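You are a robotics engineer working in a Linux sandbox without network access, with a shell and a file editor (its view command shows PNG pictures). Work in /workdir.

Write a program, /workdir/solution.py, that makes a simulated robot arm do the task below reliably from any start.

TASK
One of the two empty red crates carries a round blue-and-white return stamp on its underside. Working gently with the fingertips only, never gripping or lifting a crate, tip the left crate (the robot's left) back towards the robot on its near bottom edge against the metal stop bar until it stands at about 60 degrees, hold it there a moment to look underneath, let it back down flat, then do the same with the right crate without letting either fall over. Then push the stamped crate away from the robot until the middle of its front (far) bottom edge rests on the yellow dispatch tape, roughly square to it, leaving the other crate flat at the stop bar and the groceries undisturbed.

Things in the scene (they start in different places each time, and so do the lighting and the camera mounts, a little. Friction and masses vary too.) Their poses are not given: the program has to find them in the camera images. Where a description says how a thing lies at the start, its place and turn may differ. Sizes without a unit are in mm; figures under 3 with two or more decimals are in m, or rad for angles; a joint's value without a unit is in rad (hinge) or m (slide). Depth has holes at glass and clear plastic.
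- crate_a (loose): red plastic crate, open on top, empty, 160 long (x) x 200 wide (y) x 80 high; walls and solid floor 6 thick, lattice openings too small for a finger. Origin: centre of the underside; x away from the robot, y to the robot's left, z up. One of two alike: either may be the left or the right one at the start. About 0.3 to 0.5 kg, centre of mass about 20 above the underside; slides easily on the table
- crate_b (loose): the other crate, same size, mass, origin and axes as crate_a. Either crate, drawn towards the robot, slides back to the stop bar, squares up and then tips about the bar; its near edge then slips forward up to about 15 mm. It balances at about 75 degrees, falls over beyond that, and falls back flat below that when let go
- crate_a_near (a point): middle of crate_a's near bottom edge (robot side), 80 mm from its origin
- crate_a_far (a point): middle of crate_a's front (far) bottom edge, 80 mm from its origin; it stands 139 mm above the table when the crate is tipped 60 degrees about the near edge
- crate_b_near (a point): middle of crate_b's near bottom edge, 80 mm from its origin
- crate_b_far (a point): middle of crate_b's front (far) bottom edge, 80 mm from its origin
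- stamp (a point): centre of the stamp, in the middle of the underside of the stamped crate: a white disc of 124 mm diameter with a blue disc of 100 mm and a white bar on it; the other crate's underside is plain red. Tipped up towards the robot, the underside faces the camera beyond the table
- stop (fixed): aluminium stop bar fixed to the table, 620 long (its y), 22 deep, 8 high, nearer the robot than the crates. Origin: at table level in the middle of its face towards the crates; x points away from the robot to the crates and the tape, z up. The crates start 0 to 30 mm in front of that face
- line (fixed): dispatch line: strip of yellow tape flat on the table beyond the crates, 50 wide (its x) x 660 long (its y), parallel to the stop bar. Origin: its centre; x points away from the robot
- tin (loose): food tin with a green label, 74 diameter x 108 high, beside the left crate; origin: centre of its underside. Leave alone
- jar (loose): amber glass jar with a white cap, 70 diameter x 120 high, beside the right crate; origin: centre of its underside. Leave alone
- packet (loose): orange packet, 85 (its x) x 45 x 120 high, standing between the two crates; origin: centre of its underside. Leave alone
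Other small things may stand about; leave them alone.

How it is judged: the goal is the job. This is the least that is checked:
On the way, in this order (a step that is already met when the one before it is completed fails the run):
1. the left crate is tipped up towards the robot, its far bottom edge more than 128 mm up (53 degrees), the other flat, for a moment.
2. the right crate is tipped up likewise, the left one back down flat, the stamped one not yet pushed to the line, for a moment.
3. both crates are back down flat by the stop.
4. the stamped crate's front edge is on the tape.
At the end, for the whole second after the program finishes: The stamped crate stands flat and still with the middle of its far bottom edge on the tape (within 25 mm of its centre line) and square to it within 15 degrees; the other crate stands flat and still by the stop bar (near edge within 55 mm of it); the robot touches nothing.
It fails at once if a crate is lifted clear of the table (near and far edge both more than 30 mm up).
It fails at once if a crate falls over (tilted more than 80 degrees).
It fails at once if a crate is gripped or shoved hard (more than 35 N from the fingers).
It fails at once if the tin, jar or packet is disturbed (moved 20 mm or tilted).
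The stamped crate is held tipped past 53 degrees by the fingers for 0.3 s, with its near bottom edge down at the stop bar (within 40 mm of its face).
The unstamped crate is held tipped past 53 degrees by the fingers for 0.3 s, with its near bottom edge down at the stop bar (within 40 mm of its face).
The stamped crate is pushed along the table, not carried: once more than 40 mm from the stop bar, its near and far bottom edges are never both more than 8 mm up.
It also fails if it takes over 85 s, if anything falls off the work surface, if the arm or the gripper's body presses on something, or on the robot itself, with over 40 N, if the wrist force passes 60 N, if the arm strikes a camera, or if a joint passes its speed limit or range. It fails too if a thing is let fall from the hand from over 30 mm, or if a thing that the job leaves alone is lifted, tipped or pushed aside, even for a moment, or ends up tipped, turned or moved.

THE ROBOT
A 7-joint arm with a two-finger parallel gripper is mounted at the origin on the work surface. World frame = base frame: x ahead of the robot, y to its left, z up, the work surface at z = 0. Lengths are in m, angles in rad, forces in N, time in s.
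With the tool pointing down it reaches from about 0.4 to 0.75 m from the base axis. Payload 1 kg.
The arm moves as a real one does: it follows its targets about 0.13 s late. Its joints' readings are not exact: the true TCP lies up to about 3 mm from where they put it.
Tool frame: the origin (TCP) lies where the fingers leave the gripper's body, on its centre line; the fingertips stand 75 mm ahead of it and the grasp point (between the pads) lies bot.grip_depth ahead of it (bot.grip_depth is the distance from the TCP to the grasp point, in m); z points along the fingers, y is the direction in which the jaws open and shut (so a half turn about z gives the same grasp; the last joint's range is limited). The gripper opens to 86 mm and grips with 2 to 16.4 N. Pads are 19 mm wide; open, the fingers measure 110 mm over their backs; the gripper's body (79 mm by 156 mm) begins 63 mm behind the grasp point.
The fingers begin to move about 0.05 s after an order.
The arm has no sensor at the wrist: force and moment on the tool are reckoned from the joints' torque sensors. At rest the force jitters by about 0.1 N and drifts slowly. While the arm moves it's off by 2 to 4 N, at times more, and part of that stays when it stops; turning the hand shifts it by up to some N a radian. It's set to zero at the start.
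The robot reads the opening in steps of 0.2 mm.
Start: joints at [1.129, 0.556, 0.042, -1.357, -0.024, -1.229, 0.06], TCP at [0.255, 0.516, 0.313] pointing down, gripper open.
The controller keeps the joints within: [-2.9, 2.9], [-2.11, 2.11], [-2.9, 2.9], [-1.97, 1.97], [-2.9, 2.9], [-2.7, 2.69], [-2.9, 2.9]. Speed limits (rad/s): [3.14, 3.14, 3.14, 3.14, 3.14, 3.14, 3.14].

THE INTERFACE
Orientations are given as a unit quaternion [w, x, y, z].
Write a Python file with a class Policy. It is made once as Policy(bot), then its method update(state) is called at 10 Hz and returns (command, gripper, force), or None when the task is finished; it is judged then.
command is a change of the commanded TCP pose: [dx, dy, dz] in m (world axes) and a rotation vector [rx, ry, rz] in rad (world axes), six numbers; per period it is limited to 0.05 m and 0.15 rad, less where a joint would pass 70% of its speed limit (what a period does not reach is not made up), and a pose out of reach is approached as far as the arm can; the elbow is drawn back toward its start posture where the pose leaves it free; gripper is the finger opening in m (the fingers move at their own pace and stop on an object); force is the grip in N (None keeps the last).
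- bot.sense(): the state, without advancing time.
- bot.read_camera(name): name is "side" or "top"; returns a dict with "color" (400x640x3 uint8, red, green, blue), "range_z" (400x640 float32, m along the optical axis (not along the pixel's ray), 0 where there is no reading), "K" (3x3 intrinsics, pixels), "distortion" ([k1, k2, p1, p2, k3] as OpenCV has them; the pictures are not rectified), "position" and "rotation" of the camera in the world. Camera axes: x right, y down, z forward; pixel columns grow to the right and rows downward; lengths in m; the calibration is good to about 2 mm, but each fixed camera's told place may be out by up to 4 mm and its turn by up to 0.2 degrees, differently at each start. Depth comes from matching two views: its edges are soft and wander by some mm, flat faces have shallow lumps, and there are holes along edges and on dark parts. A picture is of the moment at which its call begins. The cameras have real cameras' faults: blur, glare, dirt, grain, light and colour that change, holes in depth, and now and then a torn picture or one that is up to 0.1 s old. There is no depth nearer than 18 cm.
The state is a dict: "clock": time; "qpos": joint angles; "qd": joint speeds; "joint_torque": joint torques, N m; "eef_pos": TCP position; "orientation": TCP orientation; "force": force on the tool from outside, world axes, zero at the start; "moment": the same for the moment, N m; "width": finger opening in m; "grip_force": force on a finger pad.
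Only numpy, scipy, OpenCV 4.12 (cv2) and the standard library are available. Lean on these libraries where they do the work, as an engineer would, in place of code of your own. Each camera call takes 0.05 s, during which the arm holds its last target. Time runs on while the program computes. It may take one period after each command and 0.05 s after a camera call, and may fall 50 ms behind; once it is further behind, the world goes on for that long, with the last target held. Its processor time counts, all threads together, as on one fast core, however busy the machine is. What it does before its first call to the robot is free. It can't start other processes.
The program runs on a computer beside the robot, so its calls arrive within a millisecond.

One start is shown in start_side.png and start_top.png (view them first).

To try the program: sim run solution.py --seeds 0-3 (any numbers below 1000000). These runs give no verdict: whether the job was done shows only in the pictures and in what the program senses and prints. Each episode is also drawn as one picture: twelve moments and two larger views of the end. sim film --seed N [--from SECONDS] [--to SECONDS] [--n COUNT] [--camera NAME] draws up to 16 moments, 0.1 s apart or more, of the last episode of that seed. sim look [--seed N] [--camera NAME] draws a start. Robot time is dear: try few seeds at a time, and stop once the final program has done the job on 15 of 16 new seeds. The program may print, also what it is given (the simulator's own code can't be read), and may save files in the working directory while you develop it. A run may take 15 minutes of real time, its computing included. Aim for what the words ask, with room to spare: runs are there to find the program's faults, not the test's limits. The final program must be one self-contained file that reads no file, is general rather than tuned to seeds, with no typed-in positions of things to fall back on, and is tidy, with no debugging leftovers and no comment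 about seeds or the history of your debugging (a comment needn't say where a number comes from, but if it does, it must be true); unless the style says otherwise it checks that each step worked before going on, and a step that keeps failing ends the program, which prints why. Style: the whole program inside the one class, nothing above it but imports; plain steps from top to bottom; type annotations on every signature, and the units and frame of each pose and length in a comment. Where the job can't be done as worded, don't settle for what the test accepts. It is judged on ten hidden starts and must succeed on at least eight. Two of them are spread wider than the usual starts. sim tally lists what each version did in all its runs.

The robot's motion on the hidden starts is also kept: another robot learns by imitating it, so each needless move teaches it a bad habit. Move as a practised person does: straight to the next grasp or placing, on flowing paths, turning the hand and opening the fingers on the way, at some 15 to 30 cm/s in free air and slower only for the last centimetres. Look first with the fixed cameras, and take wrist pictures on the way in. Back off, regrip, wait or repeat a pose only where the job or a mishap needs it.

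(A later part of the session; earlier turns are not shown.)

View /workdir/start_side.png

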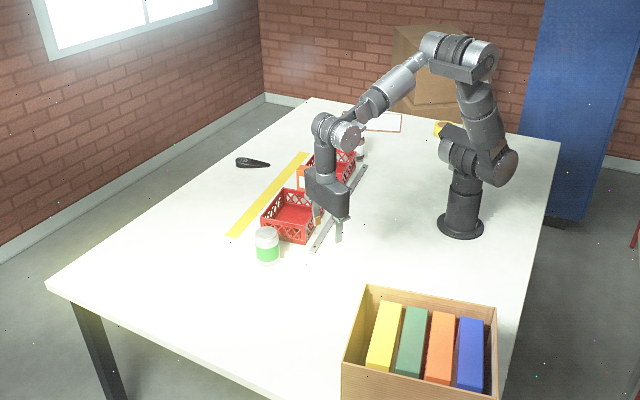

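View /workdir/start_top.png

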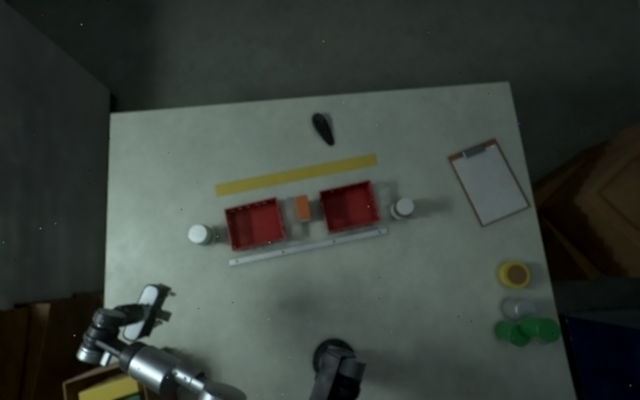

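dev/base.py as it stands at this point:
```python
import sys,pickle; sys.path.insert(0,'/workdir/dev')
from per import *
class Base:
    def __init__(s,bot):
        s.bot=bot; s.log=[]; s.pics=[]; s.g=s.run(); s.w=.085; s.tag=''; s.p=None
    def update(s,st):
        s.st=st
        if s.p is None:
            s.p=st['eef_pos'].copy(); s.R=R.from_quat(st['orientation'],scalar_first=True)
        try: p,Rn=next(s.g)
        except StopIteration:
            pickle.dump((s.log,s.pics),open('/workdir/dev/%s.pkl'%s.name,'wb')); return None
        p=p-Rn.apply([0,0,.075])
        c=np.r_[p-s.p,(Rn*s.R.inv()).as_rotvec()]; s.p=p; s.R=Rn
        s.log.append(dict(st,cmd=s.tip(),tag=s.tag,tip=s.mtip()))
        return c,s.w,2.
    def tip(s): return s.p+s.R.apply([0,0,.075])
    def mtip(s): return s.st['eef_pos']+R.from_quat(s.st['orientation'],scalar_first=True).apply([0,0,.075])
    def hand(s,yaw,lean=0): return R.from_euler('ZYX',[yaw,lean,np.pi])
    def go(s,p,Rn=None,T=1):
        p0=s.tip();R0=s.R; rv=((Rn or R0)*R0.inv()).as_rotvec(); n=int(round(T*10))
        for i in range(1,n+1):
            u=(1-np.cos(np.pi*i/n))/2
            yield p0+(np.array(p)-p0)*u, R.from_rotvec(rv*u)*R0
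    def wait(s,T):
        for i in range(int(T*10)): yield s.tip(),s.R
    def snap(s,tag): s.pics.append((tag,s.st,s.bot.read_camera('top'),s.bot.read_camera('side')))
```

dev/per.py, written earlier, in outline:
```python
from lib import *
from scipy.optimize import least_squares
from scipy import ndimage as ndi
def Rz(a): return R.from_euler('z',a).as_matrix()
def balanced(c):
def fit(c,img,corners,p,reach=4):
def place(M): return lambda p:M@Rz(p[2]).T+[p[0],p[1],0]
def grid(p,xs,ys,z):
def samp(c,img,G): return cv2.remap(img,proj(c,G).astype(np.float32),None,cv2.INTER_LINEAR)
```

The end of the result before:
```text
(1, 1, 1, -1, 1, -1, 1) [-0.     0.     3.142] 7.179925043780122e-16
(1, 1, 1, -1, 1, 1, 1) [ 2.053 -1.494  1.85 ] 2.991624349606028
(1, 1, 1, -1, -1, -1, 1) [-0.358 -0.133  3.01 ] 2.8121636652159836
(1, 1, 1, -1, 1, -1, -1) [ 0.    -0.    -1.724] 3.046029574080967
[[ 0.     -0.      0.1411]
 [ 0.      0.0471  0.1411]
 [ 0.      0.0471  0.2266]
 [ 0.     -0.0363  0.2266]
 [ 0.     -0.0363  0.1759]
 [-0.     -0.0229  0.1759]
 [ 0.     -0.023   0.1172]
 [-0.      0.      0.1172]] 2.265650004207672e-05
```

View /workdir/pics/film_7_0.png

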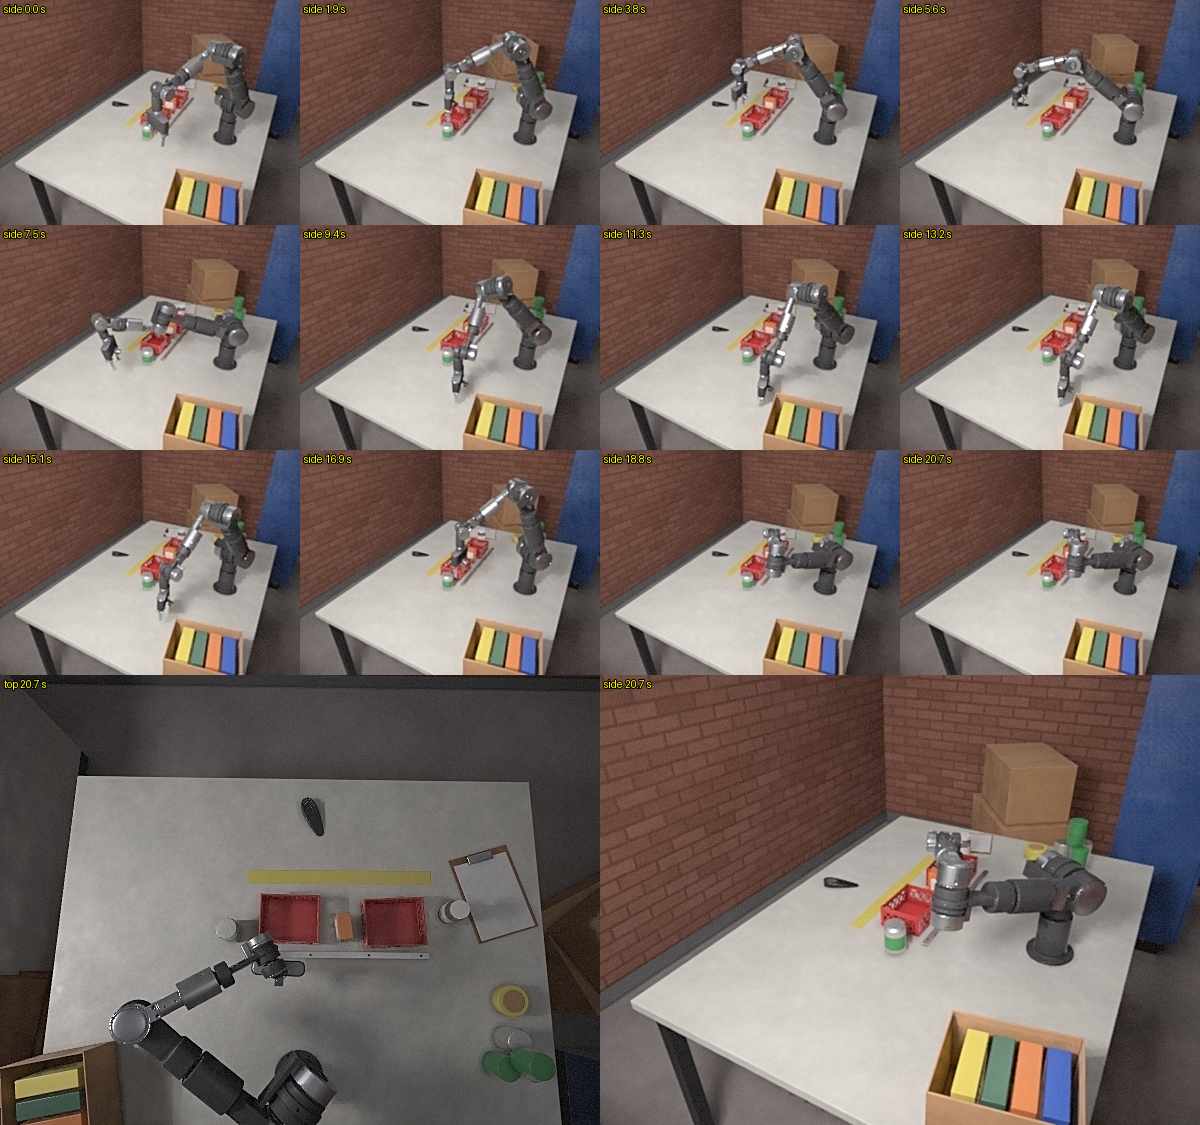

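```bash
cd /workdir/dev; cat >> per.py <<'E'
def findbar(c,tape,crates):
    near=min((o[0][:2]-tape[:2])@Rz(tape[2])[:2,0] for o in crates)-.08
    xs=near+np.arange(-.09,.0,.001); G=grid(tape,xs,np.arange(-.29,.29,.003),.008)
    z=np.nanmedian(samp(c,cloud(c)[...,2].astype(np.float32),G),1)
    base=np.median(z[:25]); k=np.argmax(z-base>.004)
    return xs[k]+.022
E
cat > e2.py <<'E'
import sys; sys.path.insert(0,'/workdir/dev')
from base import *
class Policy(Base):
    name='e2'
    def run(s):
        s.p=np.array([.255,.516,.313]); s.R=s.hand(s.R.as_euler('ZYX')[0])
        c=s.bot.read_camera('top'); tape,cr=scene(c); b=findbar(c,tape,cr); A=Rz(tape[2]); O=np.r_[tape[:2],0]+A[:,0]*b
        print(tape,cr,b); s.snap('start')
        for i in(0,1):
            p=cr[i][0]; l=(np.r_[p[:2],0]-O)@A; W=lambda x,z:O+A@[x,l[1],z]
            s.tag='free'; H=s.hand(tape[2],.05)
            yield from s.go(W(l[0]+.11,.16),H,2.2); yield from s.go(W(l[0]+.11,.05),H,1); yield from s.wait(.3)
            s.tag='draw'; f0=s.st['force'].copy(); x=l[0]+.11
            while (s.st['force']-f0)@A[:,0]<7 and x>.155:
                x-=.003 if x>.18 else .001; yield W(x,.05),H
            m=(s.mtip()-O)@A; print('bar touch',m)
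            px=m[0]-.1695; ph0=np.arctan2(.042,.16); rad=np.hypot(.16,.042)+(x-m[0])*.5
            def arc(a,b,T):
                nonlocal rad
                n=int(T*10)
                for k in range(1,n+1):
                    th=np.radians(a+(b-a)*(1-np.cos(np.pi*k/n))/2); ph=ph0+th
                    mm=(s.mtip()-O)@A-[px+.0095,0,.008]; u=np.array([mm[0],0,mm[2]]); Rm=np.linalg.norm(u); u/=Rm
                    fr=(s.st['force']-f0)@A@u; rad+=np.clip(.00005*(fr-8),-.0005,.001)
                    print('  th %.1f phm %.1f Rm %.1f rad %.1f fr %.1f'%(np.degrees(th),np.degrees(np.arctan2(u[2],u[0])-ph0),Rm*1e3,rad*1e3,fr),((s.st['force']-f0)@A).round(1)) if i==0 else 0
                    Hh=s.hand(tape[2],.05+th*.2)
                    yield W(px+rad*np.cos(ph),.008+rad*np.sin(ph))+Hh.apply([.0095,0,0]),Hh
            s.tag='tip'; yield from arc(0,62,3); yield from arc(62,62,.6); s.snap('tip%d'%i); yield from arc(62,0,3); yield from s.wait(.3)
            m=(s.mtip()-O)@A; print('down',m); wall=m[0]-.0095
            s.tag='hop'; yield from s.go(W(wall+.02,.05),None,.4); yield from s.go(W(wall+.015,.095),None,.6)
            H=s.hand(tape[2],.05)
            yield from s.go(W(wall-.004,.088),H,.5); yield from s.wait(.3); f0=s.st['force'].copy(); z=.088
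            s.tag='press'
            while (s.st['force']-f0)[2]<10 and z>.07: z-=.0008; yield W(wall-.004,z),H
            zm=s.mtip()[2]; print('rim',zm,z)
            dz=z-zm
            def arc2(a,b,T):
                nonlocal dz
                n=int(T*10)
                for k in range(1,n+1):
                    th=np.radians(a+(b-a)*(1-np.cos(np.pi*k/n))/2)
                    f=(s.st['force']-f0)@A; mm=(s.mtip()-O)@A
                    thm=np.degrees(np.arcsin(np.clip((mm[0]-wall+.004)/.08,-1,1)))
                    want=np.interp(thm,[5,15,30],[20,14,6])
                    if thm<30: dz+=np.clip(.00006*(f[2]-want),-.001,.001)
                    print('  th %.1f thm %.1f dz %.1f'%(np.degrees(th),thm,dz*1e3),((mm-[wall,0,0])*1e3).round(1),f.round(1))
                    yield W(wall+.002+.08*np.sin(th)-.006*np.cos(th),zm-.08+dz+.08*np.cos(th)+.006*np.sin(th)),H
            s.tag='peek'; yield from arc2(0,0,.4); yield from arc2(0,63,3.5); yield from s.wait(.5); s.snap('peek%d'%i); yield from arc2(63,0,3.5)
            yield from s.go(s.tip()+[0,0,.09],None,1); s.snap('after%d'%i)
E
cd ..; sim run dev/e2.py --seeds 0
```

```text
seed 0: ran (51.85 s, 0.1 s of it while the program computed)
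  peaks (forces smoothed over 0.04 s; joint_speed as a share of its limit): {'wrist_N': 23.4, 'joint_speed': 0.24}
  printed:
    [ 0.66911211 -0.13311481  0.00440619] [(array([ 0.51107947,  0.03847337, -0.0263255 ]), np.float64(0.4474785058787205)), (array([ 0.50288995, -0.31362044,  0.04688032]), np.float64(0.24637506302138376))] -0.2660158790783088
    bar touch [0.17135468 0.17280623 0.05158515]
      th 0.2 phm 0.5 Rm 165.8 rad 163.1 fr 7.6 [7.7 1.1 0.4]
      th 0.7 phm 0.6 Rm 165.8 rad 163.1 fr 7.4 [7.5 0.8 0.9]
      th 1.5 phm 0.5 Rm 165.8 rad 163.0 fr 7.4 [7.5 0.6 0.7]
      th 2.7 phm 0.6 Rm 165.8 rad 163.0 fr 8.0 [8.  0.8 1. ]
      th 4.2 phm 1.0 Rm 165.7 rad 163.0 fr 8.3 [8.3 1.4 1.2]
      th 5.9 phm 2.2 Rm 165.7 rad 163.0 fr 7.7 [8.  1.3 0.1]
      th 8.0 phm 3.5 Rm 165.6 rad 163.0 fr 7.4 [7.2 0.5 1.7]
      th 10.3 phm 5.2 Rm 165.5 rad 163.0 fr 7.5 [7.6 0.1 1.1]
      th 12.8 phm 7.1 Rm 165.4 rad 163.0 fr 7.8 [7.5 0.4 2.2]
      th 15.5 phm 9.3 Rm 165.3 rad 163.0 fr 7.8 [ 8.6  0.  -0.1]
      th 18.4 phm 11.8 Rm 165.2 rad 163.0 fr 8.2 [8.2 0.2 2. ]
      th 21.4 phm 14.4 Rm 165.1 rad 163.0 fr 8.2 [ 8.8 -0.7  1.1]
      th 24.6 phm 17.2 Rm 165.0 rad 163.0 fr 8.3 [8.1 1.7 2.7]
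      th 27.8 phm 20.2 Rm 164.9 rad 163.0 fr 8.0 [7.8 0.2 2.7]
      th 31.0 phm 23.4 Rm 164.8 rad 162.9 fr 6.2 [6.4 0.4 1.8]
      th 34.2 phm 26.6 Rm 164.6 rad 162.8 fr 5.9 [5.9 0.3 2.2]
      th 37.4 phm 29.9 Rm 164.3 rad 162.7 fr 5.3 [4.6 0.5 2.9]
      th 40.6 phm 33.1 Rm 164.1 rad 162.6 fr 7.1 [6.8 1.5 3.5]
      th 43.6 phm 36.3 Rm 163.8 rad 162.6 fr 6.8 [5.6 0.3 4.1]
      th 46.5 phm 39.5 Rm 163.6 rad 162.5 fr 6.9 [ 4.7 -0.7  5.1]
      th 49.2 phm 42.5 Rm 163.3 rad 162.5 fr 7.1 [ 5.3 -0.7  5. ]
      th 51.7 phm 45.5 Rm 163.1 rad 162.4 fr 7.7 [5.4 0.8 5.8]
      th 54.0 phm 48.3 Rm 162.8 rad 162.4 fr 6.8 [4.3 0.4 5.4]
      th 56.1 phm 51.0 Rm 162.5 rad 162.3 fr 7.2 [ 4.2 -1.4  6. ]
      th 57.8 phm 53.4 Rm 162.3 rad 162.3 fr 6.4 [ 4.8 -0.5  4.9]
      th 59.3 phm 55.6 Rm 162.0 rad 162.2 fr 6.8 [ 3.6 -0.5  5.9]
      th 60.5 phm 57.6 Rm 161.7 rad 162.1 fr 6.1 [ 2.  -1.9  5.8]
      th 61.3 phm 59.2 Rm 161.5 rad 161.9 fr 4.9 [ 2.  -1.8  4.5]
      th 61.8 phm 60.5 Rm 161.3 rad 161.8 fr 6.1 [ 3.2 -0.4  5.5]
      th 62.0 phm 61.4 Rm 161.2 rad 161.8 fr 6.9 [ 2.7 -1.   6.4]
      th 62.0 phm 62.0 Rm 161.2 rad 161.7 fr 6.9 [ 4.1 -0.5  6.1]
      th 62.0 phm 62.3 Rm 161.2 rad 161.6 fr 6.3 [ 3.1 -0.6  5.7]
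      th 62.0 phm 62.3 Rm 161.1 rad 161.6 fr 6.5 [ 3.5 -0.8  5.9]
      th 62.0 phm 62.4 Rm 161.1 rad 161.5 fr 6.8 [ 3.3 -1.1  6.2]
      th 62.0 phm 62.4 Rm 161.1 rad 161.5 fr 6.8 [ 3.3 -1.3  6.2]
      th 62.0 phm 62.4 Rm 161.1 rad 161.4 fr 7.4 [ 3.7 -1.   6.7]
      th 61.8 phm 62.4 Rm 161.1 rad 161.4 fr 7.6 [ 3.6 -1.2  7. ]
      th 61.3 phm 62.4 Rm 161.1 rad 161.4 fr 7.5 [ 3.5 -1.2  6.9]
      th 60.5 phm 62.4 Rm 161.1 rad 161.4 fr 7.7 [ 3.3 -1.3  7.1]
      th 59.3 phm 62.4 Rm 161.1 rad 161.3 fr 7.5 [ 3.5 -1.4  6.9]
      th 57.8 phm 62.4 Rm 161.1 rad 161.3 fr 7.1 [ 3.2 -1.2  6.6]
      th 56.1 phm 61.7 Rm 161.3 rad 161.1 fr 3.9 [ 1.2 -1.3  3.7]
      th 54.0 phm 60.2 Rm 161.3 rad 161.0 fr 6.4 [ 1.3 -2.8  6.3]
      th 51.7 phm 57.9 Rm 162.0 rad 161.0 fr 8.5 [ 0.7 -1.8  8.6]
      th 49.2 phm 55.7 Rm 162.7 rad 161.2 fr 10.7 [ 2.  -0.3 10.6]
      th 46.5 phm 53.3 Rm 162.8 rad 161.1 fr 6.5 [ 3.1 -1.1  5.7]
      th 43.6 phm 50.7 Rm 162.5 rad 161.1 fr 8.5 [ 3.1 -1.   8. ]
      th 40.6 phm 47.9 Rm 162.8 rad 161.1 fr 7.6 [ 3.2 -0.9  6.9]
      th 37.4 phm 44.9 Rm 163.1 rad 161.1 fr 8.0 [ 3.3 -1.   7.4]
      th 34.2 phm 41.8 Rm 163.4 rad 161.1 fr 7.6 [3.5 0.4 6.8]
      th 31.0 phm 38.6 Rm 163.6 rad 161.1 fr 8.2 [ 5.4 -1.   6.2]
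      th 27.8 phm 35.3 Rm 163.9 rad 161.1 fr 8.3 [ 5.7 -0.   6.1]
      th 24.6 phm 32.1 Rm 164.1 rad 161.2 fr 9.0 [ 6.1 -1.   6.6]
      th 21.4 phm 28.8 Rm 164.3 rad 161.2 fr 8.3 [ 6.1 -1.5  5.6]
      th 18.4 phm 25.6 Rm 164.5 rad 161.2 fr 8.1 [ 6.6 -1.5  4.7]
      th 15.5 phm 22.5 Rm 164.7 rad 161.2 fr 9.2 [ 8.1 -1.   4.5]
      th 12.8 phm 19.5 Rm 164.8 rad 161.2 fr 7.6 [ 6.5 -0.8  3.9]
      th 10.3 phm 16.6 Rm 165.0 rad 161.3 fr 8.9 [ 8.2 -1.2  3.7]
      th 8.0 phm 14.0 Rm 165.2 rad 161.2 fr 6.7 [5.6 0.1 3.9]
      th 5.9 phm 11.5 Rm 165.4 rad 161.1 fr 6.0 [ 4.9 -0.7  3.6]
      th 4.2 phm 9.2 Rm 165.6 rad 161.0 fr 5.4 [ 5.1 -1.3  1.7]
      th 2.7 phm 7.2 Rm 165.6 rad 160.9 fr 6.4 [ 5.8 -1.3  2.6]
      th 1.5 phm 5.4 Rm 165.6 rad 160.8 fr 6.2 [ 5.9 -1.4  1.9]
      th 0.7 phm 3.9 Rm 165.7 rad 160.7 fr 6.0 [ 5.4 -1.   2.7]
      th 0.2 phm 2.7 Rm 165.8 rad 160.6 fr 6.5 [ 6.1 -1.9  2.3]
      th 0.0 phm 1.8 Rm 165.8 rad 160.5 fr 6.5 [ 6.2 -3.1  2. ]
    down [0.17107347 0.17199006 0.05267196]
    rim 0.08164182824801794 0.07760000000000006
      th 0.0 thm -0.1 dz -4.5 [ -4.1 171.8  81.6] [-2.9  2.1 11.6]
      th 0.0 thm 0.0 dz -4.9 [ -4.  171.8  81.6] [-3.2  2.7 13.6]
      th 0.0 thm 0.3 dz -5.2 [ -3.6 171.8  81.6] [-3.6  2.9 14.7]
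      th 0.0 thm 0.5 dz -5.5 [ -3.4 171.8  81.6] [-4.   3.1 15.4]
      th 0.1 thm 0.7 dz -5.8 [ -3.1 171.8  81.5] [-3.7  2.9 16.2]
      th 0.5 thm 0.8 dz -6.0 [ -2.8 171.8  81.5] [-3.3  1.9 16.6]
      th 1.1 thm 1.0 dz -6.1 [ -2.6 171.9  81.5] [-3.2  2.  18.2]
      th 2.0 thm 1.1 dz -6.1 [ -2.5 171.9  81.5] [-3.7  2.  20. ]
      th 3.1 thm 1.3 dz -5.9 [ -2.2 171.8  81.4] [-3.9  2.4 22.1]
      th 4.5 thm 2.3 dz -5.9 [ -0.8 171.8  81.4] [-2.8  1.4 21.3]
      th 6.0 thm 3.4 dz -5.8 [  0.7 171.9  81.4] [-3.7 -0.2 20.4]
      th 7.8 thm 4.6 dz -5.9 [  2.4 171.9  81.4] [-3.3 -0.  18.4]
      th 9.7 thm 6.1 dz -6.1 [  4.5 171.8  81.3] [-3.4 -0.1 16.7]
      th 11.9 thm 8.0 dz -6.1 [  7.1 171.9  81.1] [-3.3  2.1 17.8]
      th 14.1 thm 10.2 dz -6.1 [ 10.2 171.8  80.7] [-1.8  2.9 16.6]
      th 16.6 thm 12.7 dz -6.0 [ 13.6 171.8  80.2] [-0.2  1.5 17.1]
      th 19.1 thm 15.3 dz -5.9 [ 17.1 171.8  79.6] [ 1.   1.6 16.6]
      th 21.8 thm 17.9 dz -5.8 [ 20.6 171.8  78.8] [ 1.1  1.3 14.2]
      th 24.5 thm 20.6 dz -5.6 [ 24.1 171.8  77.8] [-0.2  0.4 12.9]
      th 27.3 thm 23.4 dz -5.5 [ 27.8 171.9  76.7] [ 1.1 -0.4 11.6]
      th 30.1 thm 26.3 dz -5.3 [ 31.5 171.9  75.3] [ 1.5  0.2 12.4]
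      th 32.9 thm 29.3 dz -5.0 [ 35.1 171.9  73.7] [ 1.9  1.1 11.3]
      th 35.7 thm 32.2 dz -5.0 [ 38.6 171.9  72. ] [1.6 1.4 9.2]
      th 38.5 thm 35.1 dz -5.0 [ 42.  171.9  70.1] [1.3 0.5 7.9]
      th 41.2 thm 37.6 dz -5.0 [ 44.8 171.9  67.7] [ 2.6 -0.4  7.2]
      th 43.9 thm 39.7 dz -5.0 [ 47.  171.7  64.8] [ 3.  -0.8  5.3]
      th 46.4 thm 41.7 dz -5.0 [ 49.3 171.7  61.8] [ 3.2 -0.7  4.5]
      th 48.9 thm 44.1 dz -5.0 [ 51.7 171.7  59.1] [2.3 0.2 3.7]
      th 51.1 thm 46.3 dz -5.0 [ 53.8 171.9  56.5] [1.6 0.7 3.6]
      th 53.3 thm 48.9 dz -5.0 [ 56.3 171.9  53.9] [-0.2 -0.7  1.5]
      th 55.2 thm 51.3 dz -5.0 [ 58.4 171.9  51.4] [1.  0.  2.2]
      th 57.0 thm 53.5 dz -5.0 [ 60.3 171.9  49.1] [1.3 1.  2.2]
      th 58.5 thm 55.7 dz -5.0 [ 62.1 171.9  47. ] [0.3 1.3 2.8]
      th 59.9 thm 57.6 dz -5.0 [ 63.5 171.9  45. ] [-0.4  0.6  1.5]
      th 61.0 thm 59.4 dz -5.0 [ 64.9 171.9  43.3] [-1.  -0.   0.7]
      th 61.9 thm 61.6 dz -5.0 [ 66.4 171.9  42.1] [-1.1  0.1  1.2]
      th 62.5 thm 63.3 dz -5.0 [ 67.5 171.8  41. ] [-0.8  1.1  1.1]
      th 62.9 thm 64.5 dz -5.0 [ 68.2 171.8  40.1] [-0.2  1.1  1.1]
      th 63.0 thm 66.2 dz -5.0 [ 69.2 171.8  39.4] [-0.6  0.5  0.2]
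      th 62.9 thm 68.1 dz -5.0 [ 70.2 171.8  38.7] [ 0.2 -0.5  0.5]
      th 62.5 thm 68.2 dz -5.0 [ 70.3 171.8  38.7] [ 0.  -0.3  0.2]
      th 61.9 thm 68.2 dz -5.0 [ 70.3 171.8  38.7] [ 0.2 -0.1  0.1]
      th 61.0 thm 68.2 dz -5.0 [ 70.3 171.8  38.7] [ 0.  -0.3  0.2]
      th 59.9 thm 68.2 dz -5.0 [ 70.3 171.8  38.7] [-0.  -0.3  0.3]
      th 58.5 thm 68.1 dz -5.0 [ 70.3 171.8  38.7] [ 0.3 -0.   0.3]
      th 57.0 thm 66.4 dz -5.0 [ 69.3 171.8  40. ] [ 0.9  0.6 -0.5]
      th 55.2 thm 64.1 dz -5.0 [ 68.  171.8  42.5] [ 0.6  0.7 -0.9]
      th 53.3 thm 61.9 dz -5.0 [ 66.6 171.7  44.7] [ 1.1  2.4 -0.6]
      th 51.1 thm 59.7 dz -5.0 [ 65.1 171.8  47. ] [1.2 0.6 0.6]
      th 48.9 thm 57.3 dz -5.0 [ 63.3 171.8  49.4] [0.3 0.1 0.2]
      th 46.4 thm 55.0 dz -5.0 [ 61.5 171.7  51.8] [0.3 0.9 1.5]
      th 43.9 thm 52.2 dz -5.0 [ 59.2 171.6  54.3] [1.3 0.7 0.8]
      th 41.2 thm 49.4 dz -5.0 [ 56.7 171.6  56.9] [0.6 0.8 1.3]
      th 38.5 thm 46.4 dz -5.0 [ 53.9 171.6  59.5] [2.  1.  2.9]
      th 35.7 thm 43.7 dz -5.0 [ 51.3 171.6  61.8] [2.7 0.9 3.7]
      th 32.9 thm 40.9 dz -5.0 [ 48.4 171.6  64.1] [ 2.5 -0.2  3.2]
      th 30.1 thm 38.0 dz -5.0 [ 45.3 171.6  66.4] [ 2.3 -0.4  3.9]
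      th 27.3 thm 35.0 dz -5.0 [ 41.9 171.6  68.6] [3.1 0.8 4.3]
      th 24.5 thm 32.0 dz -5.0 [ 38.4 171.5  70.7] [1.9 1.1 6.1]
      th 21.8 thm 29.1 dz -4.9 [ 34.9 171.5  72.6] [2.1 0.3 6.8]
      th 19.1 thm 26.1 dz -5.0 [ 31.2 171.5  74.3] [ 1.  -1.   7.6]
      th 16.6 thm 23.2 dz -5.2 [ 27.6 171.5  75.8] [1.8 0.5 6.4]
      th 14.1 thm 20.4 dz -5.3 [ 23.9 171.5  77. ] [0.5 0.8 8.7]
      th 11.9 thm 17.8 dz -5.5 [ 20.5 171.4  78.1] [1.2 1.1 9. ]
      th 9.7 thm 15.3 dz -5.7 [ 17.1 171.4  78.9] [ 0.3  1.3 10.5]
      th 7.8 thm 13.0 dz -5.9 [ 13.9 171.4  79.6] [ 1.   0.6 11.8]
      th 6.0 thm 10.8 dz -6.1 [ 11.  171.4  80.1] [-0.7 -0.7 12.9]
      th 4.5 thm 8.8 dz -6.4 [  8.3 171.4  80.6] [-0.8  0.7 13.2]
      th 3.1 thm 7.0 dz -6.7 [  5.8 171.4  80.8] [ 0.   0.9 14. ]
      th 2.0 thm 5.4 dz -7.0 [  3.6 171.4  81. ] [-0.8  1.8 15.1]
      th 1.1 thm 4.2 dz -7.3 [  1.8 171.3  81.1] [-0.1  1.3 15.4]
      th 0.5 thm 3.1 dz -7.4 [  0.3 171.4  81.2] [-0.2  1.4 18.1]
      th 0.1 thm 2.3 dz -7.4 [ -0.8 171.3  81.3] [ 0.1  1.3 19.6]
      th 0.0 thm 1.7 dz -7.4 [ -1.7 171.4  81.3] [-0.1  0.4 20.1]
    bar touch [ 0.17148453 -0.1792058   0.05110844]
    down [ 0.17024892 -0.18612027  0.05485495]
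    rim 0.08201493644197612 0.07680000000000006
      th 0.0 thm 0.3 dz -5.7 [  -3.6 -181.7   82. ] [-1.7  2.5 12.1]
      th 0.0 thm 0.4 dz -6.1 [  -3.5 -181.9   82. ] [-2.8  3.3 12.9]
      th 0.0 thm 0.4 dz -6.5 [  -3.4 -181.9   82. ] [-3.1  3.7 14.1]
      th 0.0 thm 0.4 dz -6.8 [  -3.4 -181.9   81.9] [-3.4  4.3 15.1]
      th 0.1 thm 0.5 dz -7.0 [  -3.3 -181.9   81.9] [-3.8  4.4 15.8]
      th 0.5 thm 0.7 dz -7.2 [  -3.1 -182.5   81.9] [-2.6  3.1 16.6]
      th 1.1 thm 0.7 dz -7.4 [  -3.  -182.5   81.9] [-2.9  3.2 17.5]
      th 2.0 thm 0.7 dz -7.4 [  -3.  -182.5   81.9] [-3.   3.3 19.3]
      th 3.1 thm 0.8 dz -7.3 [  -2.9 -182.5   81.8] [-2.9  3.6 21.7]
      th 4.5 thm 1.1 dz -7.2 [  -2.4 -182.5   81.8] [-3.8  3.7 22.5]
      th 6.0 thm 1.9 dz -7.0 [  -1.3 -182.8   81.9] [-3.6  3.8 21.9]
      th 7.8 thm 2.5 dz -6.9 [  -0.5 -184.1   81.8] [-4.1  3.5 22.8]
      th 9.7 thm 3.6 dz -6.8 [   1.  -184.8   81.9] [-3.2  3.5 20.9]
      th 11.9 thm 5.2 dz -6.8 [   3.2 -185.    81.8] [-3.   3.6 20.6]
      th 14.1 thm 7.6 dz -6.6 [   6.5 -185.    81.7] [-2.5  3.5 21.1]
      th 16.6 thm 10.2 dz -6.5 [  10.2 -185.1   81.4] [-2.5  2.4 19.4]
      th 19.1 thm 12.9 dz -6.3 [  13.9 -185.    80.9] [-1.4  2.  18.8]
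      th 21.8 thm 15.9 dz -6.0 [  17.9 -185.1   80.2] [ 0.1  1.2 17.6]
      th 24.5 thm 18.8 dz -5.7 [  21.8 -185.2   79.4] [ 0.3  2.4 16.8]
      th 27.3 thm 21.9 dz -5.5 [  25.8 -185.2   78.3] [ 0.2  2.8 14.9]
      th 30.1 thm 25.0 dz -5.1 [  29.8 -185.2   77.1] [ 0.5  0.5 14.1]
      th 32.9 thm 28.1 dz -4.8 [  33.7 -185.2   75.6] [ 0.4  0.5 13. ]
      th 35.7 thm 31.2 dz -4.8 [  37.4 -185.2   74. ] [ 1.2  0.4 13.1]
      th 38.5 thm 33.9 dz -4.8 [  40.6 -185.4   72. ] [ 0.2  0.4 11.6]
      th 41.2 thm 35.2 dz -4.8 [  42.2 -185.9   68.6] [ 1.  -1.1  7.8]
      th 43.9 thm 36.5 dz -4.8 [  43.5 -185.8   64.7] [ 1.4 -2.4  5.8]
      th 46.4 thm 38.8 dz -4.8 [  46.2 -185.7   61.8] [ 0.4 -3.3  4.8]
      th 48.9 thm 41.1 dz -4.8 [  48.6 -185.3   59.3] [-0.2 -2.2  2.6]
      th 51.1 thm 43.9 dz -4.8 [  51.5 -183.5   56.3] [-0.5 -3.4  3.1]
      th 53.3 thm 47.3 dz -4.8 [  54.8 -181.    53.5] [-2.8 -2.   1. ]
      th 55.2 thm 50.5 dz -4.8 [  57.7 -179.8   51.2] [-1.8 -1.3  0.8]
      th 57.0 thm 53.5 dz -4.8 [  60.3 -179.6   49.3] [-1.7 -0.8  1.7]
      th 58.5 thm 56.6 dz -4.8 [  62.8 -179.6   47.8] [-2.2 -1.6  2.1]
      th 59.9 thm 59.3 dz -4.8 [  64.8 -179.7   46.2] [-2.9 -0.7  0.6]
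      th 61.0 thm 61.4 dz -4.8 [  66.3 -179.8   44.5] [-1.5 -1.2  1.7]
      th 61.9 thm 63.4 dz -4.8 [  67.5 -179.9   43. ] [-0.4 -0.8  0.4]
      th 62.5 thm 64.9 dz -4.8 [  68.4 -180.    41.7] [-0.8 -2.   0.9]
      th 62.9 thm 66.2 dz -4.8 [  69.2 -180.    40.7] [-1.2 -2.2  0.5]
      th 63.0 thm 67.1 dz -4.8 [  69.7 -180.1   40. ] [-1.1 -1.8  0.4]
      th 62.9 thm 68.1 dz -4.8 [  70.2 -180.2   39.3] [-1.6 -1.7  1.1]
      th 62.5 thm 68.2 dz -4.8 [  70.3 -180.2   39.4] [-1.6 -1.7  1. ]
      th 61.9 thm 68.2 dz -4.8 [  70.3 -180.2   39.4] [-1.6 -1.6  1.3]
      th 61.0 thm 68.2 dz -4.8 [  70.3 -180.1   39.3] [-1.5 -1.5  1.1]
      th 59.9 thm 68.2 dz -4.8 [  70.3 -180.2   39.3] [-1.7 -1.8  1.2]
      th 58.5 thm 68.1 dz -4.8 [  70.2 -180.1   39.3] [-1.2 -1.8  1.2]
      th 57.0 thm 66.0 dz -4.8 [  69.1 -179.6   39.9] [ 0.1 -2.7  1.2]
      th 55.2 thm 63.9 dz -4.8 [  67.9 -179.3   42.7] [-0.7 -1.8  1.5]
      th 53.3 thm 62.6 dz -4.8 [  67.  -178.1   45.1] [ 0.1 -2.3  0.4]
      th 51.1 thm 61.2 dz -4.8 [  66.1 -176.6   47.5] [ 0.9 -1.6  1.1]
      th 48.9 thm 58.4 dz -4.8 [  64.2 -177.1   50.1] [ 0.2 -0.3  1. ]
      th 46.4 thm 55.2 dz -4.8 [  61.7 -178.2   52.4] [-0.5  0.3  0.9]
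      th 43.9 thm 52.1 dz -4.8 [  59.1 -179.2   54.8] [0.6 0.5 3. ]
      th 41.2 thm 49.1 dz -4.8 [  56.5 -179.9   57.3] [0.1 0.4 2.7]
      th 38.5 thm 46.3 dz -4.8 [  53.8 -180.1   59.7] [-0.1 -0.5  3.4]
      th 35.7 thm 43.5 dz -4.8 [  51.1 -180.3   62.1] [ 1.2 -0.5  2.9]
      th 32.9 thm 40.6 dz -4.8 [  48.1 -180.4   64.5] [ 1.1 -0.3  2.9]
      th 30.1 thm 37.7 dz -4.8 [  44.9 -180.6   66.7] [ 0.6 -1.3  5.2]
      th 27.3 thm 34.7 dz -4.8 [  41.6 -180.7   69. ] [ 0.3 -0.4  4.8]
      th 24.5 thm 31.7 dz -4.8 [  38.  -180.8   71. ] [ 1.3 -0.2  6.5]
      th 21.8 thm 28.7 dz -4.8 [  34.4 -181.    73. ] [1.9 0.4 6. ]
      th 19.1 thm 25.7 dz -4.9 [  30.6 -181.1   74.7] [ 1.7 -0.6  6.5]
      th 16.6 thm 22.7 dz -5.1 [  26.9 -181.3   76.2] [-1.2 -0.9  7.6]
      th 14.1 thm 19.9 dz -5.2 [  23.2 -181.4   77.5] [-0.5 -0.7  8.3]
      th 11.9 thm 17.2 dz -5.5 [  19.6 -181.6   78.6] [-0.2  0.1  9. ]
      th 9.7 thm 14.6 dz -5.7 [  16.2 -181.7   79.4] [0.8 0.1 9.7]
      th 7.8 thm 12.2 dz -6.1 [  12.9 -181.9   80.1] [-1.2 -0.6 10.5]
      th 6.0 thm 9.9 dz -6.4 [   9.8 -182.    80.6] [-0.8  1.3 11. ]
      th 4.5 thm 7.9 dz -6.7 [   6.9 -182.1   80.9] [ 0.   1.9 13.5]
      th 3.1 thm 6.0 dz -7.0 [   4.4 -182.2   81.2] [-1.3  1.7 14.6]
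      th 2.0 thm 4.4 dz -7.3 [   2.1 -182.4   81.4] [-0.9  2.1 14.3]
      th 1.1 thm 2.9 dz -7.6 [   0.  -182.5   81.5] [-2.1  2.  15.9]
      th 0.5 thm 1.8 dz -7.7 [  -1.5 -182.5   81.6] [-3.4  2.  17.7]
      th 0.1 thm 0.8 dz -7.8 [  -2.9 -182.6   81.6] [-2.9  2.  18.4]
      th 0.0 thm 0.7 dz -7.9 [  -3.  -182.6   81.6] [-1.9  2.  18.1]
seed 0 drawn, picture: /workdir/pics/film_8_0.png
1 run
```

```bash
cd /workdir/dev; cat > sn.py <<'E'
from per import *
import sys
_,P=pickle.load(open(sys.argv[1]+'.pkl','rb'))
T=[]
for tag,st,t,s in P:
    if tag[:3] not in('tip','pee'): continue
    a=cv2.resize(t['color'][120:280,210:450,::-1],None,fx=2.5,fy=2.5,interpolation=cv2.INTER_CUBIC)
    b=cv2.resize(s['color'][120:253,220:400,::-1],(541,400),interpolation=cv2.INTER_CUBIC)
    cv2.putText(a,tag,(5,20),0,.7,(0,255,255)); T.append(np.hstack([a,b]))
cv2.imwrite('t.png',np.vstack(T))
E
python3 sn.py e2
```

View /workdir/dev/t.png

View /workdir/pics/film_8_0.png

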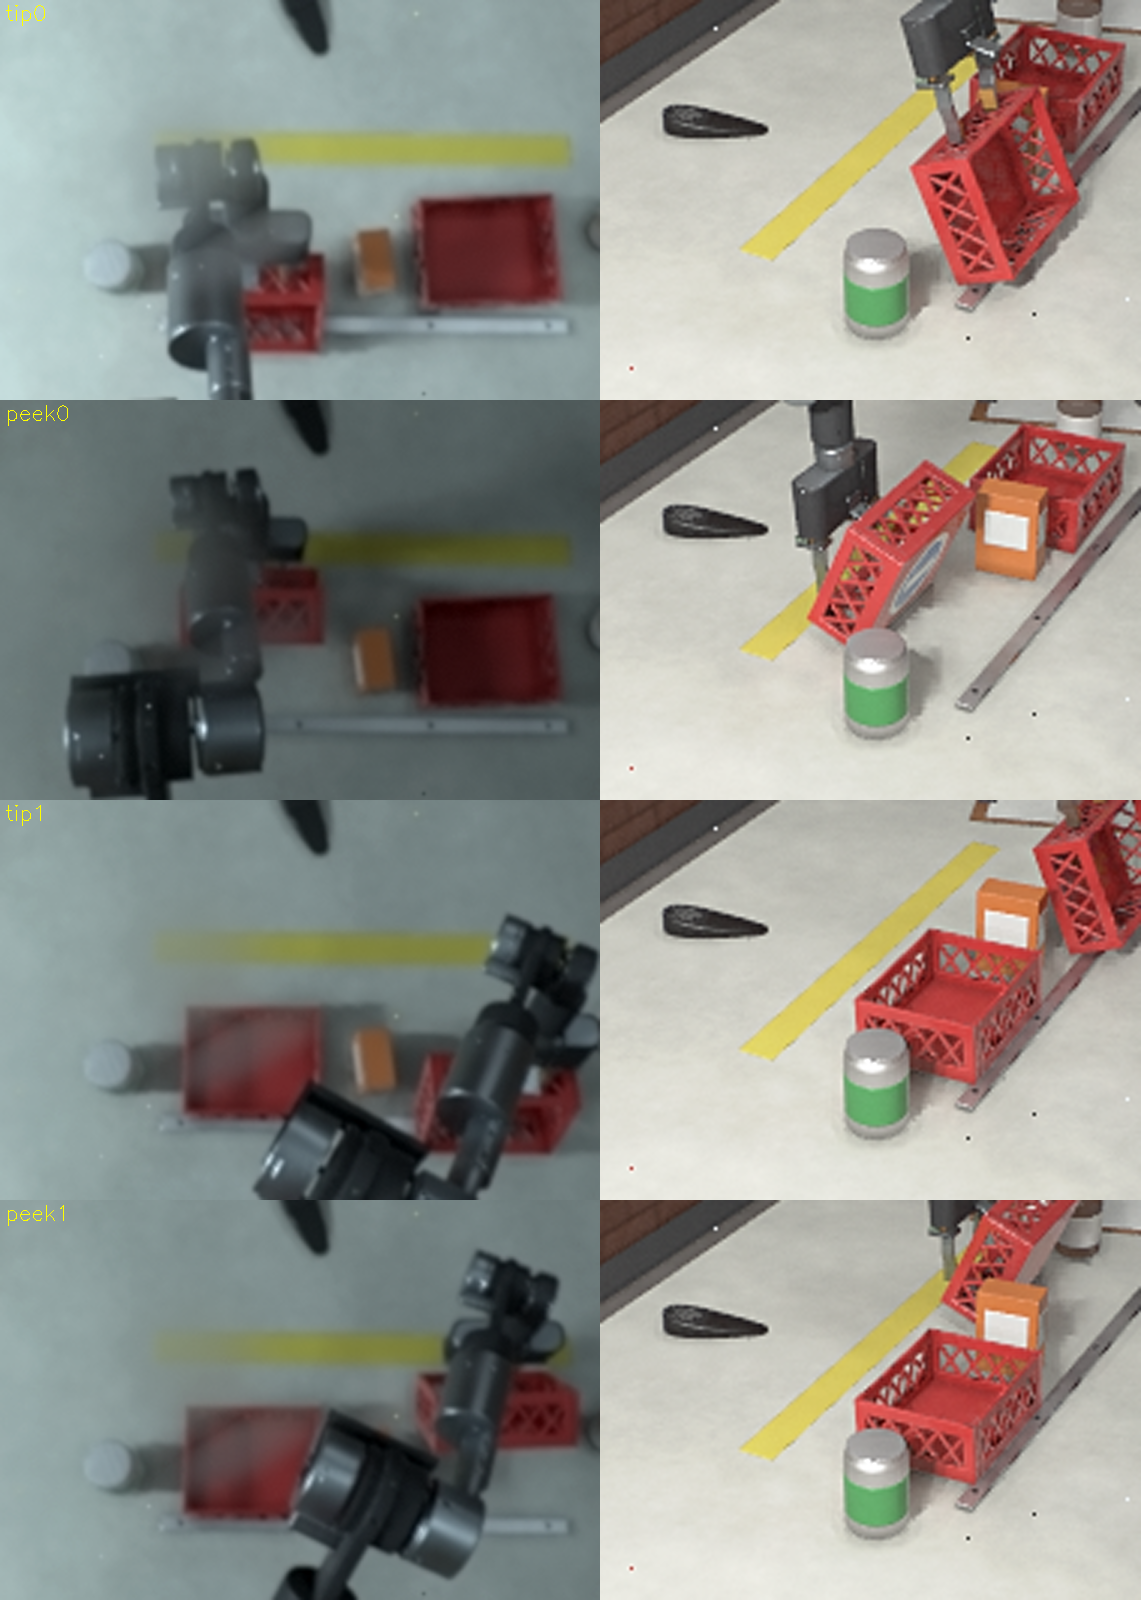

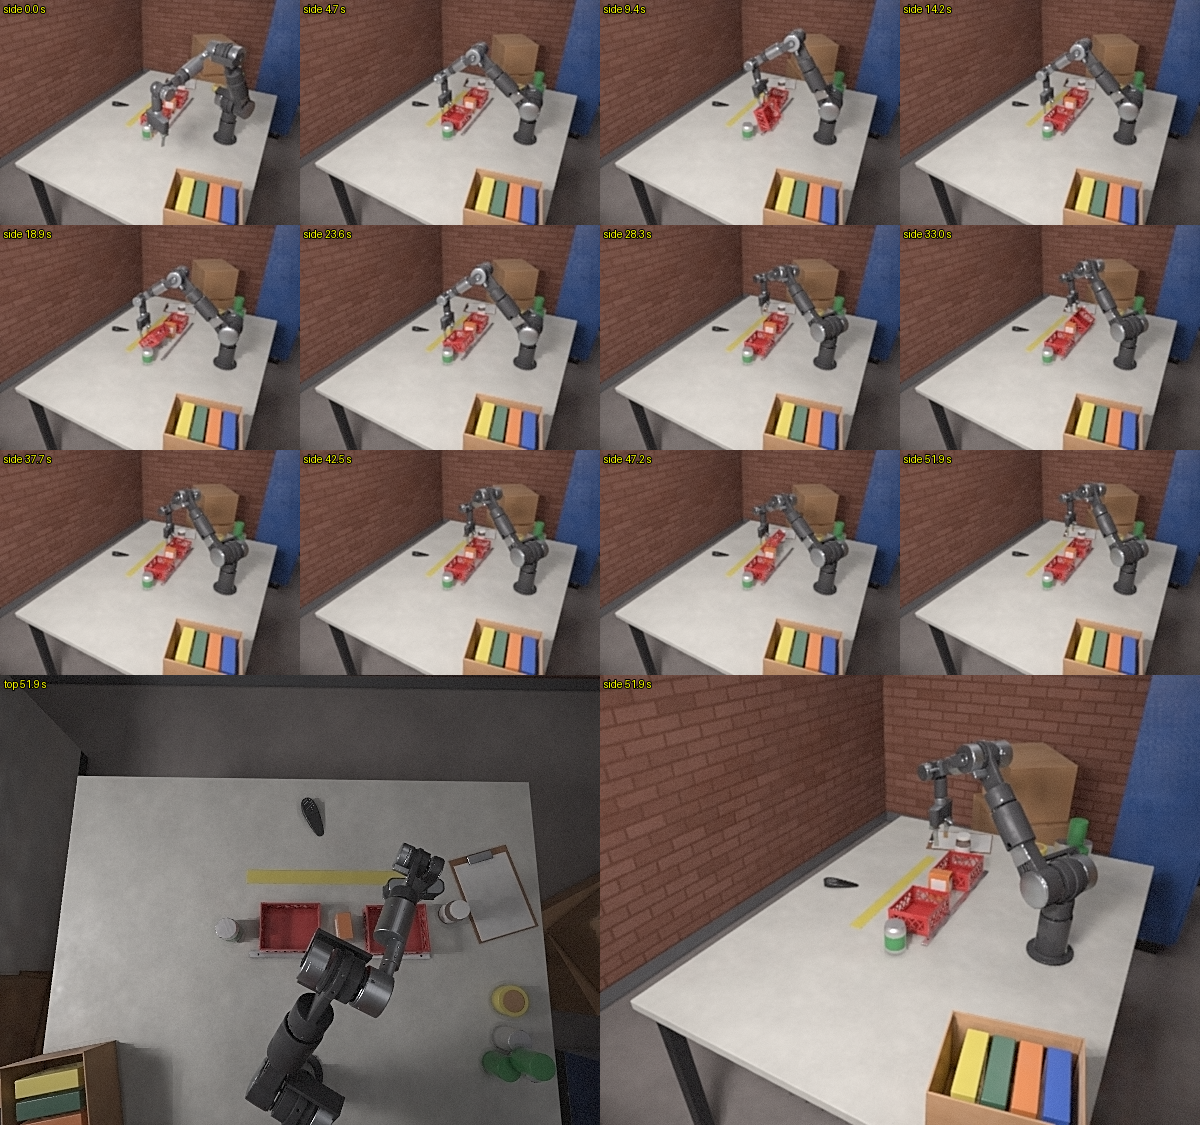

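```bash
cd /workdir; sed -i '/print/d;/for n in(.top.,.side.):$/{x;s/^/x/;/^xx$/{x;d};x}' dev/cap.py; cat dev/cap.py; sim run dev/cap.py --seeds 6-25 | tail -2; cd dev; cat > st.py <<'E'
from per import *
np.set_printoptions(precision=3,suppress=True)
T=[]
for f in sorted(glob.glob('cap_*.pkl')):
    d=pickle.load(open(f,'rb')); B=[]
    for c in d['top']:
        tape,cr=scene(c); B.append(findbar(c,tape,cr))
    print(np.r_[tape[:2]+Rz(tape[2])[:2,0]*B[2],np.degrees(tape[2])],np.array(B),[np.r_[(o[0][:2]-tape[:2])@Rz(tape[2])[:2,:2]-[B[2]+.08,0],o[0][2]-tape[2]] for o in cr],d['side'][0]['position'])
    T.append(c['color'][90:290,160:480,::-1])
T=T[6:]
cv2.imwrite('t.png',np.vstack([np.hstack(T[i:i+4]) for i in range(0,20,4)]))
E
python3 st.py
```

View /workdir/dev/t.png

```text
import numpy as np, pickle, time
class Policy:
    def __init__(s,bot):
        s.bot=bot
    def update(s,st):
        d={'st':st,'gd':s.bot.grip_depth}
        for n in('top','side'):
            d[n]=[s.bot.read_camera(n) for _ in range(3)]
        pickle.dump(d,open('/workdir/dev/cap_%d.pkl'%(time.time()*1000),'wb'))
        return None
  peaks (forces smoothed over 0.04 s; joint_speed as a share of its limit): {'wrist_N': 0.91, 'joint_speed': 0.01}
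20 run
[ 0.436 -0.034  1.13 ] [-0.258 -0.257 -0.256] [array([0.006, 0.185, 0.024]), array([ 0.015, -0.175, -0.006])] [-0.198  1.427  1.019]
[ 0.401 -0.134  0.249] [-0.266 -0.265 -0.268] [array([ 0.03 ,  0.172, -0.033]), array([ 0.021, -0.18 ,  0.04 ])] [-0.214  1.419  1.026]
[ 0.473  0.032 -5.678] [-0.276 -0.274 -0.274] [array([0.005, 0.17 , 0.007]), array([ 0.007, -0.181, -0.015])] [-0.214  1.426  1.029]
[0.426 0.132 6.208] [-0.263 -0.268 -0.264] [array([ 0.015,  0.182, -0.029]), array([ 0.018, -0.179,  0.024])] [-0.198  1.416  1.021]
[ 0.427 -0.009 -3.156] [-0.257 -0.257 -0.257] [array([0.007, 0.168, 0.021]), array([ 0.011, -0.177,  0.052])] [-0.208  1.416  1.039]
[ 0.448  0.104 -5.976] [-0.276 -0.275 -0.274] [array([0.008, 0.19 , 0.07 ]), array([ 0.014, -0.174,  0.056])] [-0.22   1.427  1.021]
[ 0.432 -0.071 -3.726] [-0.265 -0.266 -0.264] [array([ 0.024,  0.174, -0.024]), array([ 0.009, -0.188,  0.004])] [-0.221  1.412  1.018]
[ 0.44  -0.032 -1.634] [-0.288 -0.29  -0.291] [array([0.011, 0.176, 0.046]), array([ 0.026, -0.189, -0.053])] [-0.212  1.441  1.011]
[ 0.436 -0.116  3.754] [-0.277 -0.278 -0.276] [array([0.024, 0.159, 0.058]), array([ 0.001, -0.193,  0.004])] [-0.222  1.439  1.025]
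[0.42  0.034 3.835] [-0.283 -0.286 -0.285] [array([0.013, 0.172, 0.043]), array([ 0.009, -0.18 , -0.033])] [-0.188  1.437  1.018]
[ 0.451  0.002 -4.546] [-0.266 -0.264 -0.265] [array([ 0.006,  0.189, -0.006]), array([ 0.015, -0.179, -0.063])] [-0.196  1.441  1.038]
[ 0.448  0.055 -4.864] [-0.271 -0.27  -0.267] [array([0.018, 0.184, 0.038]), array([ 0.005, -0.166,  0.034])] [-0.204  1.44   1.017]
[ 0.464 -0.053 -3.399] [-0.258 -0.257 -0.258] [array([ 0.005,  0.176, -0.02 ]), array([ 0.025, -0.195,  0.044])] [-0.191  1.42   1.029]
[ 0.405 -0.094 -6.442] [-0.257 -0.258 -0.261] [array([ 0.009,  0.176, -0.036]), array([ 0.019, -0.182, -0.015])] [-0.198  1.403  1.029]
[0.423 0.069 5.094] [-0.277 -0.276 -0.274] [array([ 0.02 ,  0.177, -0.01 ]), array([ 0.002, -0.172,  0.037])] [-0.221  1.41   1.034]
[ 0.455 -0.053 -6.193] [-0.275 -0.273 -0.278] [array([0.016, 0.182, 0.028]), array([ 0.03 , -0.169, -0.058])] [-0.194  1.421  1.021]
[ 0.451 -0.128 -2.08 ] [-0.279 -0.278 -0.28 ] [array([ 0.029,  0.177, -0.044]), array([ 0.024, -0.173,  0.051])] [-0.217  1.439  1.005]
[ 0.442 -0.004 -1.833] [-0.26  -0.258 -0.262] [array([0.019, 0.185, 0.044]), array([ 0.019, -0.18 , -0.045])] [-0.194  1.423  1.006]
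[ 0.436  0.053 -5.784] [-0.291 -0.29  -0.29 ] [array([0.019, 0.178, 0.048]), array([ 0.022, -0.166, -0.024])] [-0.212  1.423  1.005]
[ 0.44  -0.072  0.408] [-0.268 -0.272 -0.271] [array([0.032, 0.188, 0.002]), array([ 0.013, -0.172, -0.057])] [-0.207  1.412  1.002]
[ 0.471  0.051 -5.919] [-0.267 -0.266 -0.264] [array([0.014, 0.169, 0.045]), array([ 0.012, -0.182,  0.032])] [-0.204  1.418  1.02 ]
[ 0.428  0.08  -5.69 ] [-0.278 -0.279 -0.28 ] [array([ 0.007,  0.178, -0.04 ]), array([ 0.021, -0.175,  0.033])] [-0.214  1.434  0.998]
[ 0.485  0.096 -5.565] [-0.277 -0.279 -0.278] [array([ 0.009,  0.179, -0.025]), array([ 0.013, -0.189, -0.017])] [-0.187  1.411  1.019]
[0.429 0.051 0.11 ] [-0.276 -0.274 -0.274] [array([0.006, 0.181, 0.046]), array([ 0.013, -0.167,  0.02 ])] [-0.226  1.418  1.005]
[ 0.451 -0.114  2.031] [-0.269 -0.271 -0.27 ] [array([ 0.022,  0.156, -0.03 ]), array([ 0.003, -0.186,  0.008])] [-0.211  1.42   1.018]
[ 0.41  -0.132 -1.671] [-0.253 -0.252 -0.255] [array([0.024, 0.174, 0.024]), array([ 0.027, -0.17 , -0.042])] [-0.199  1.416  1.034]
```

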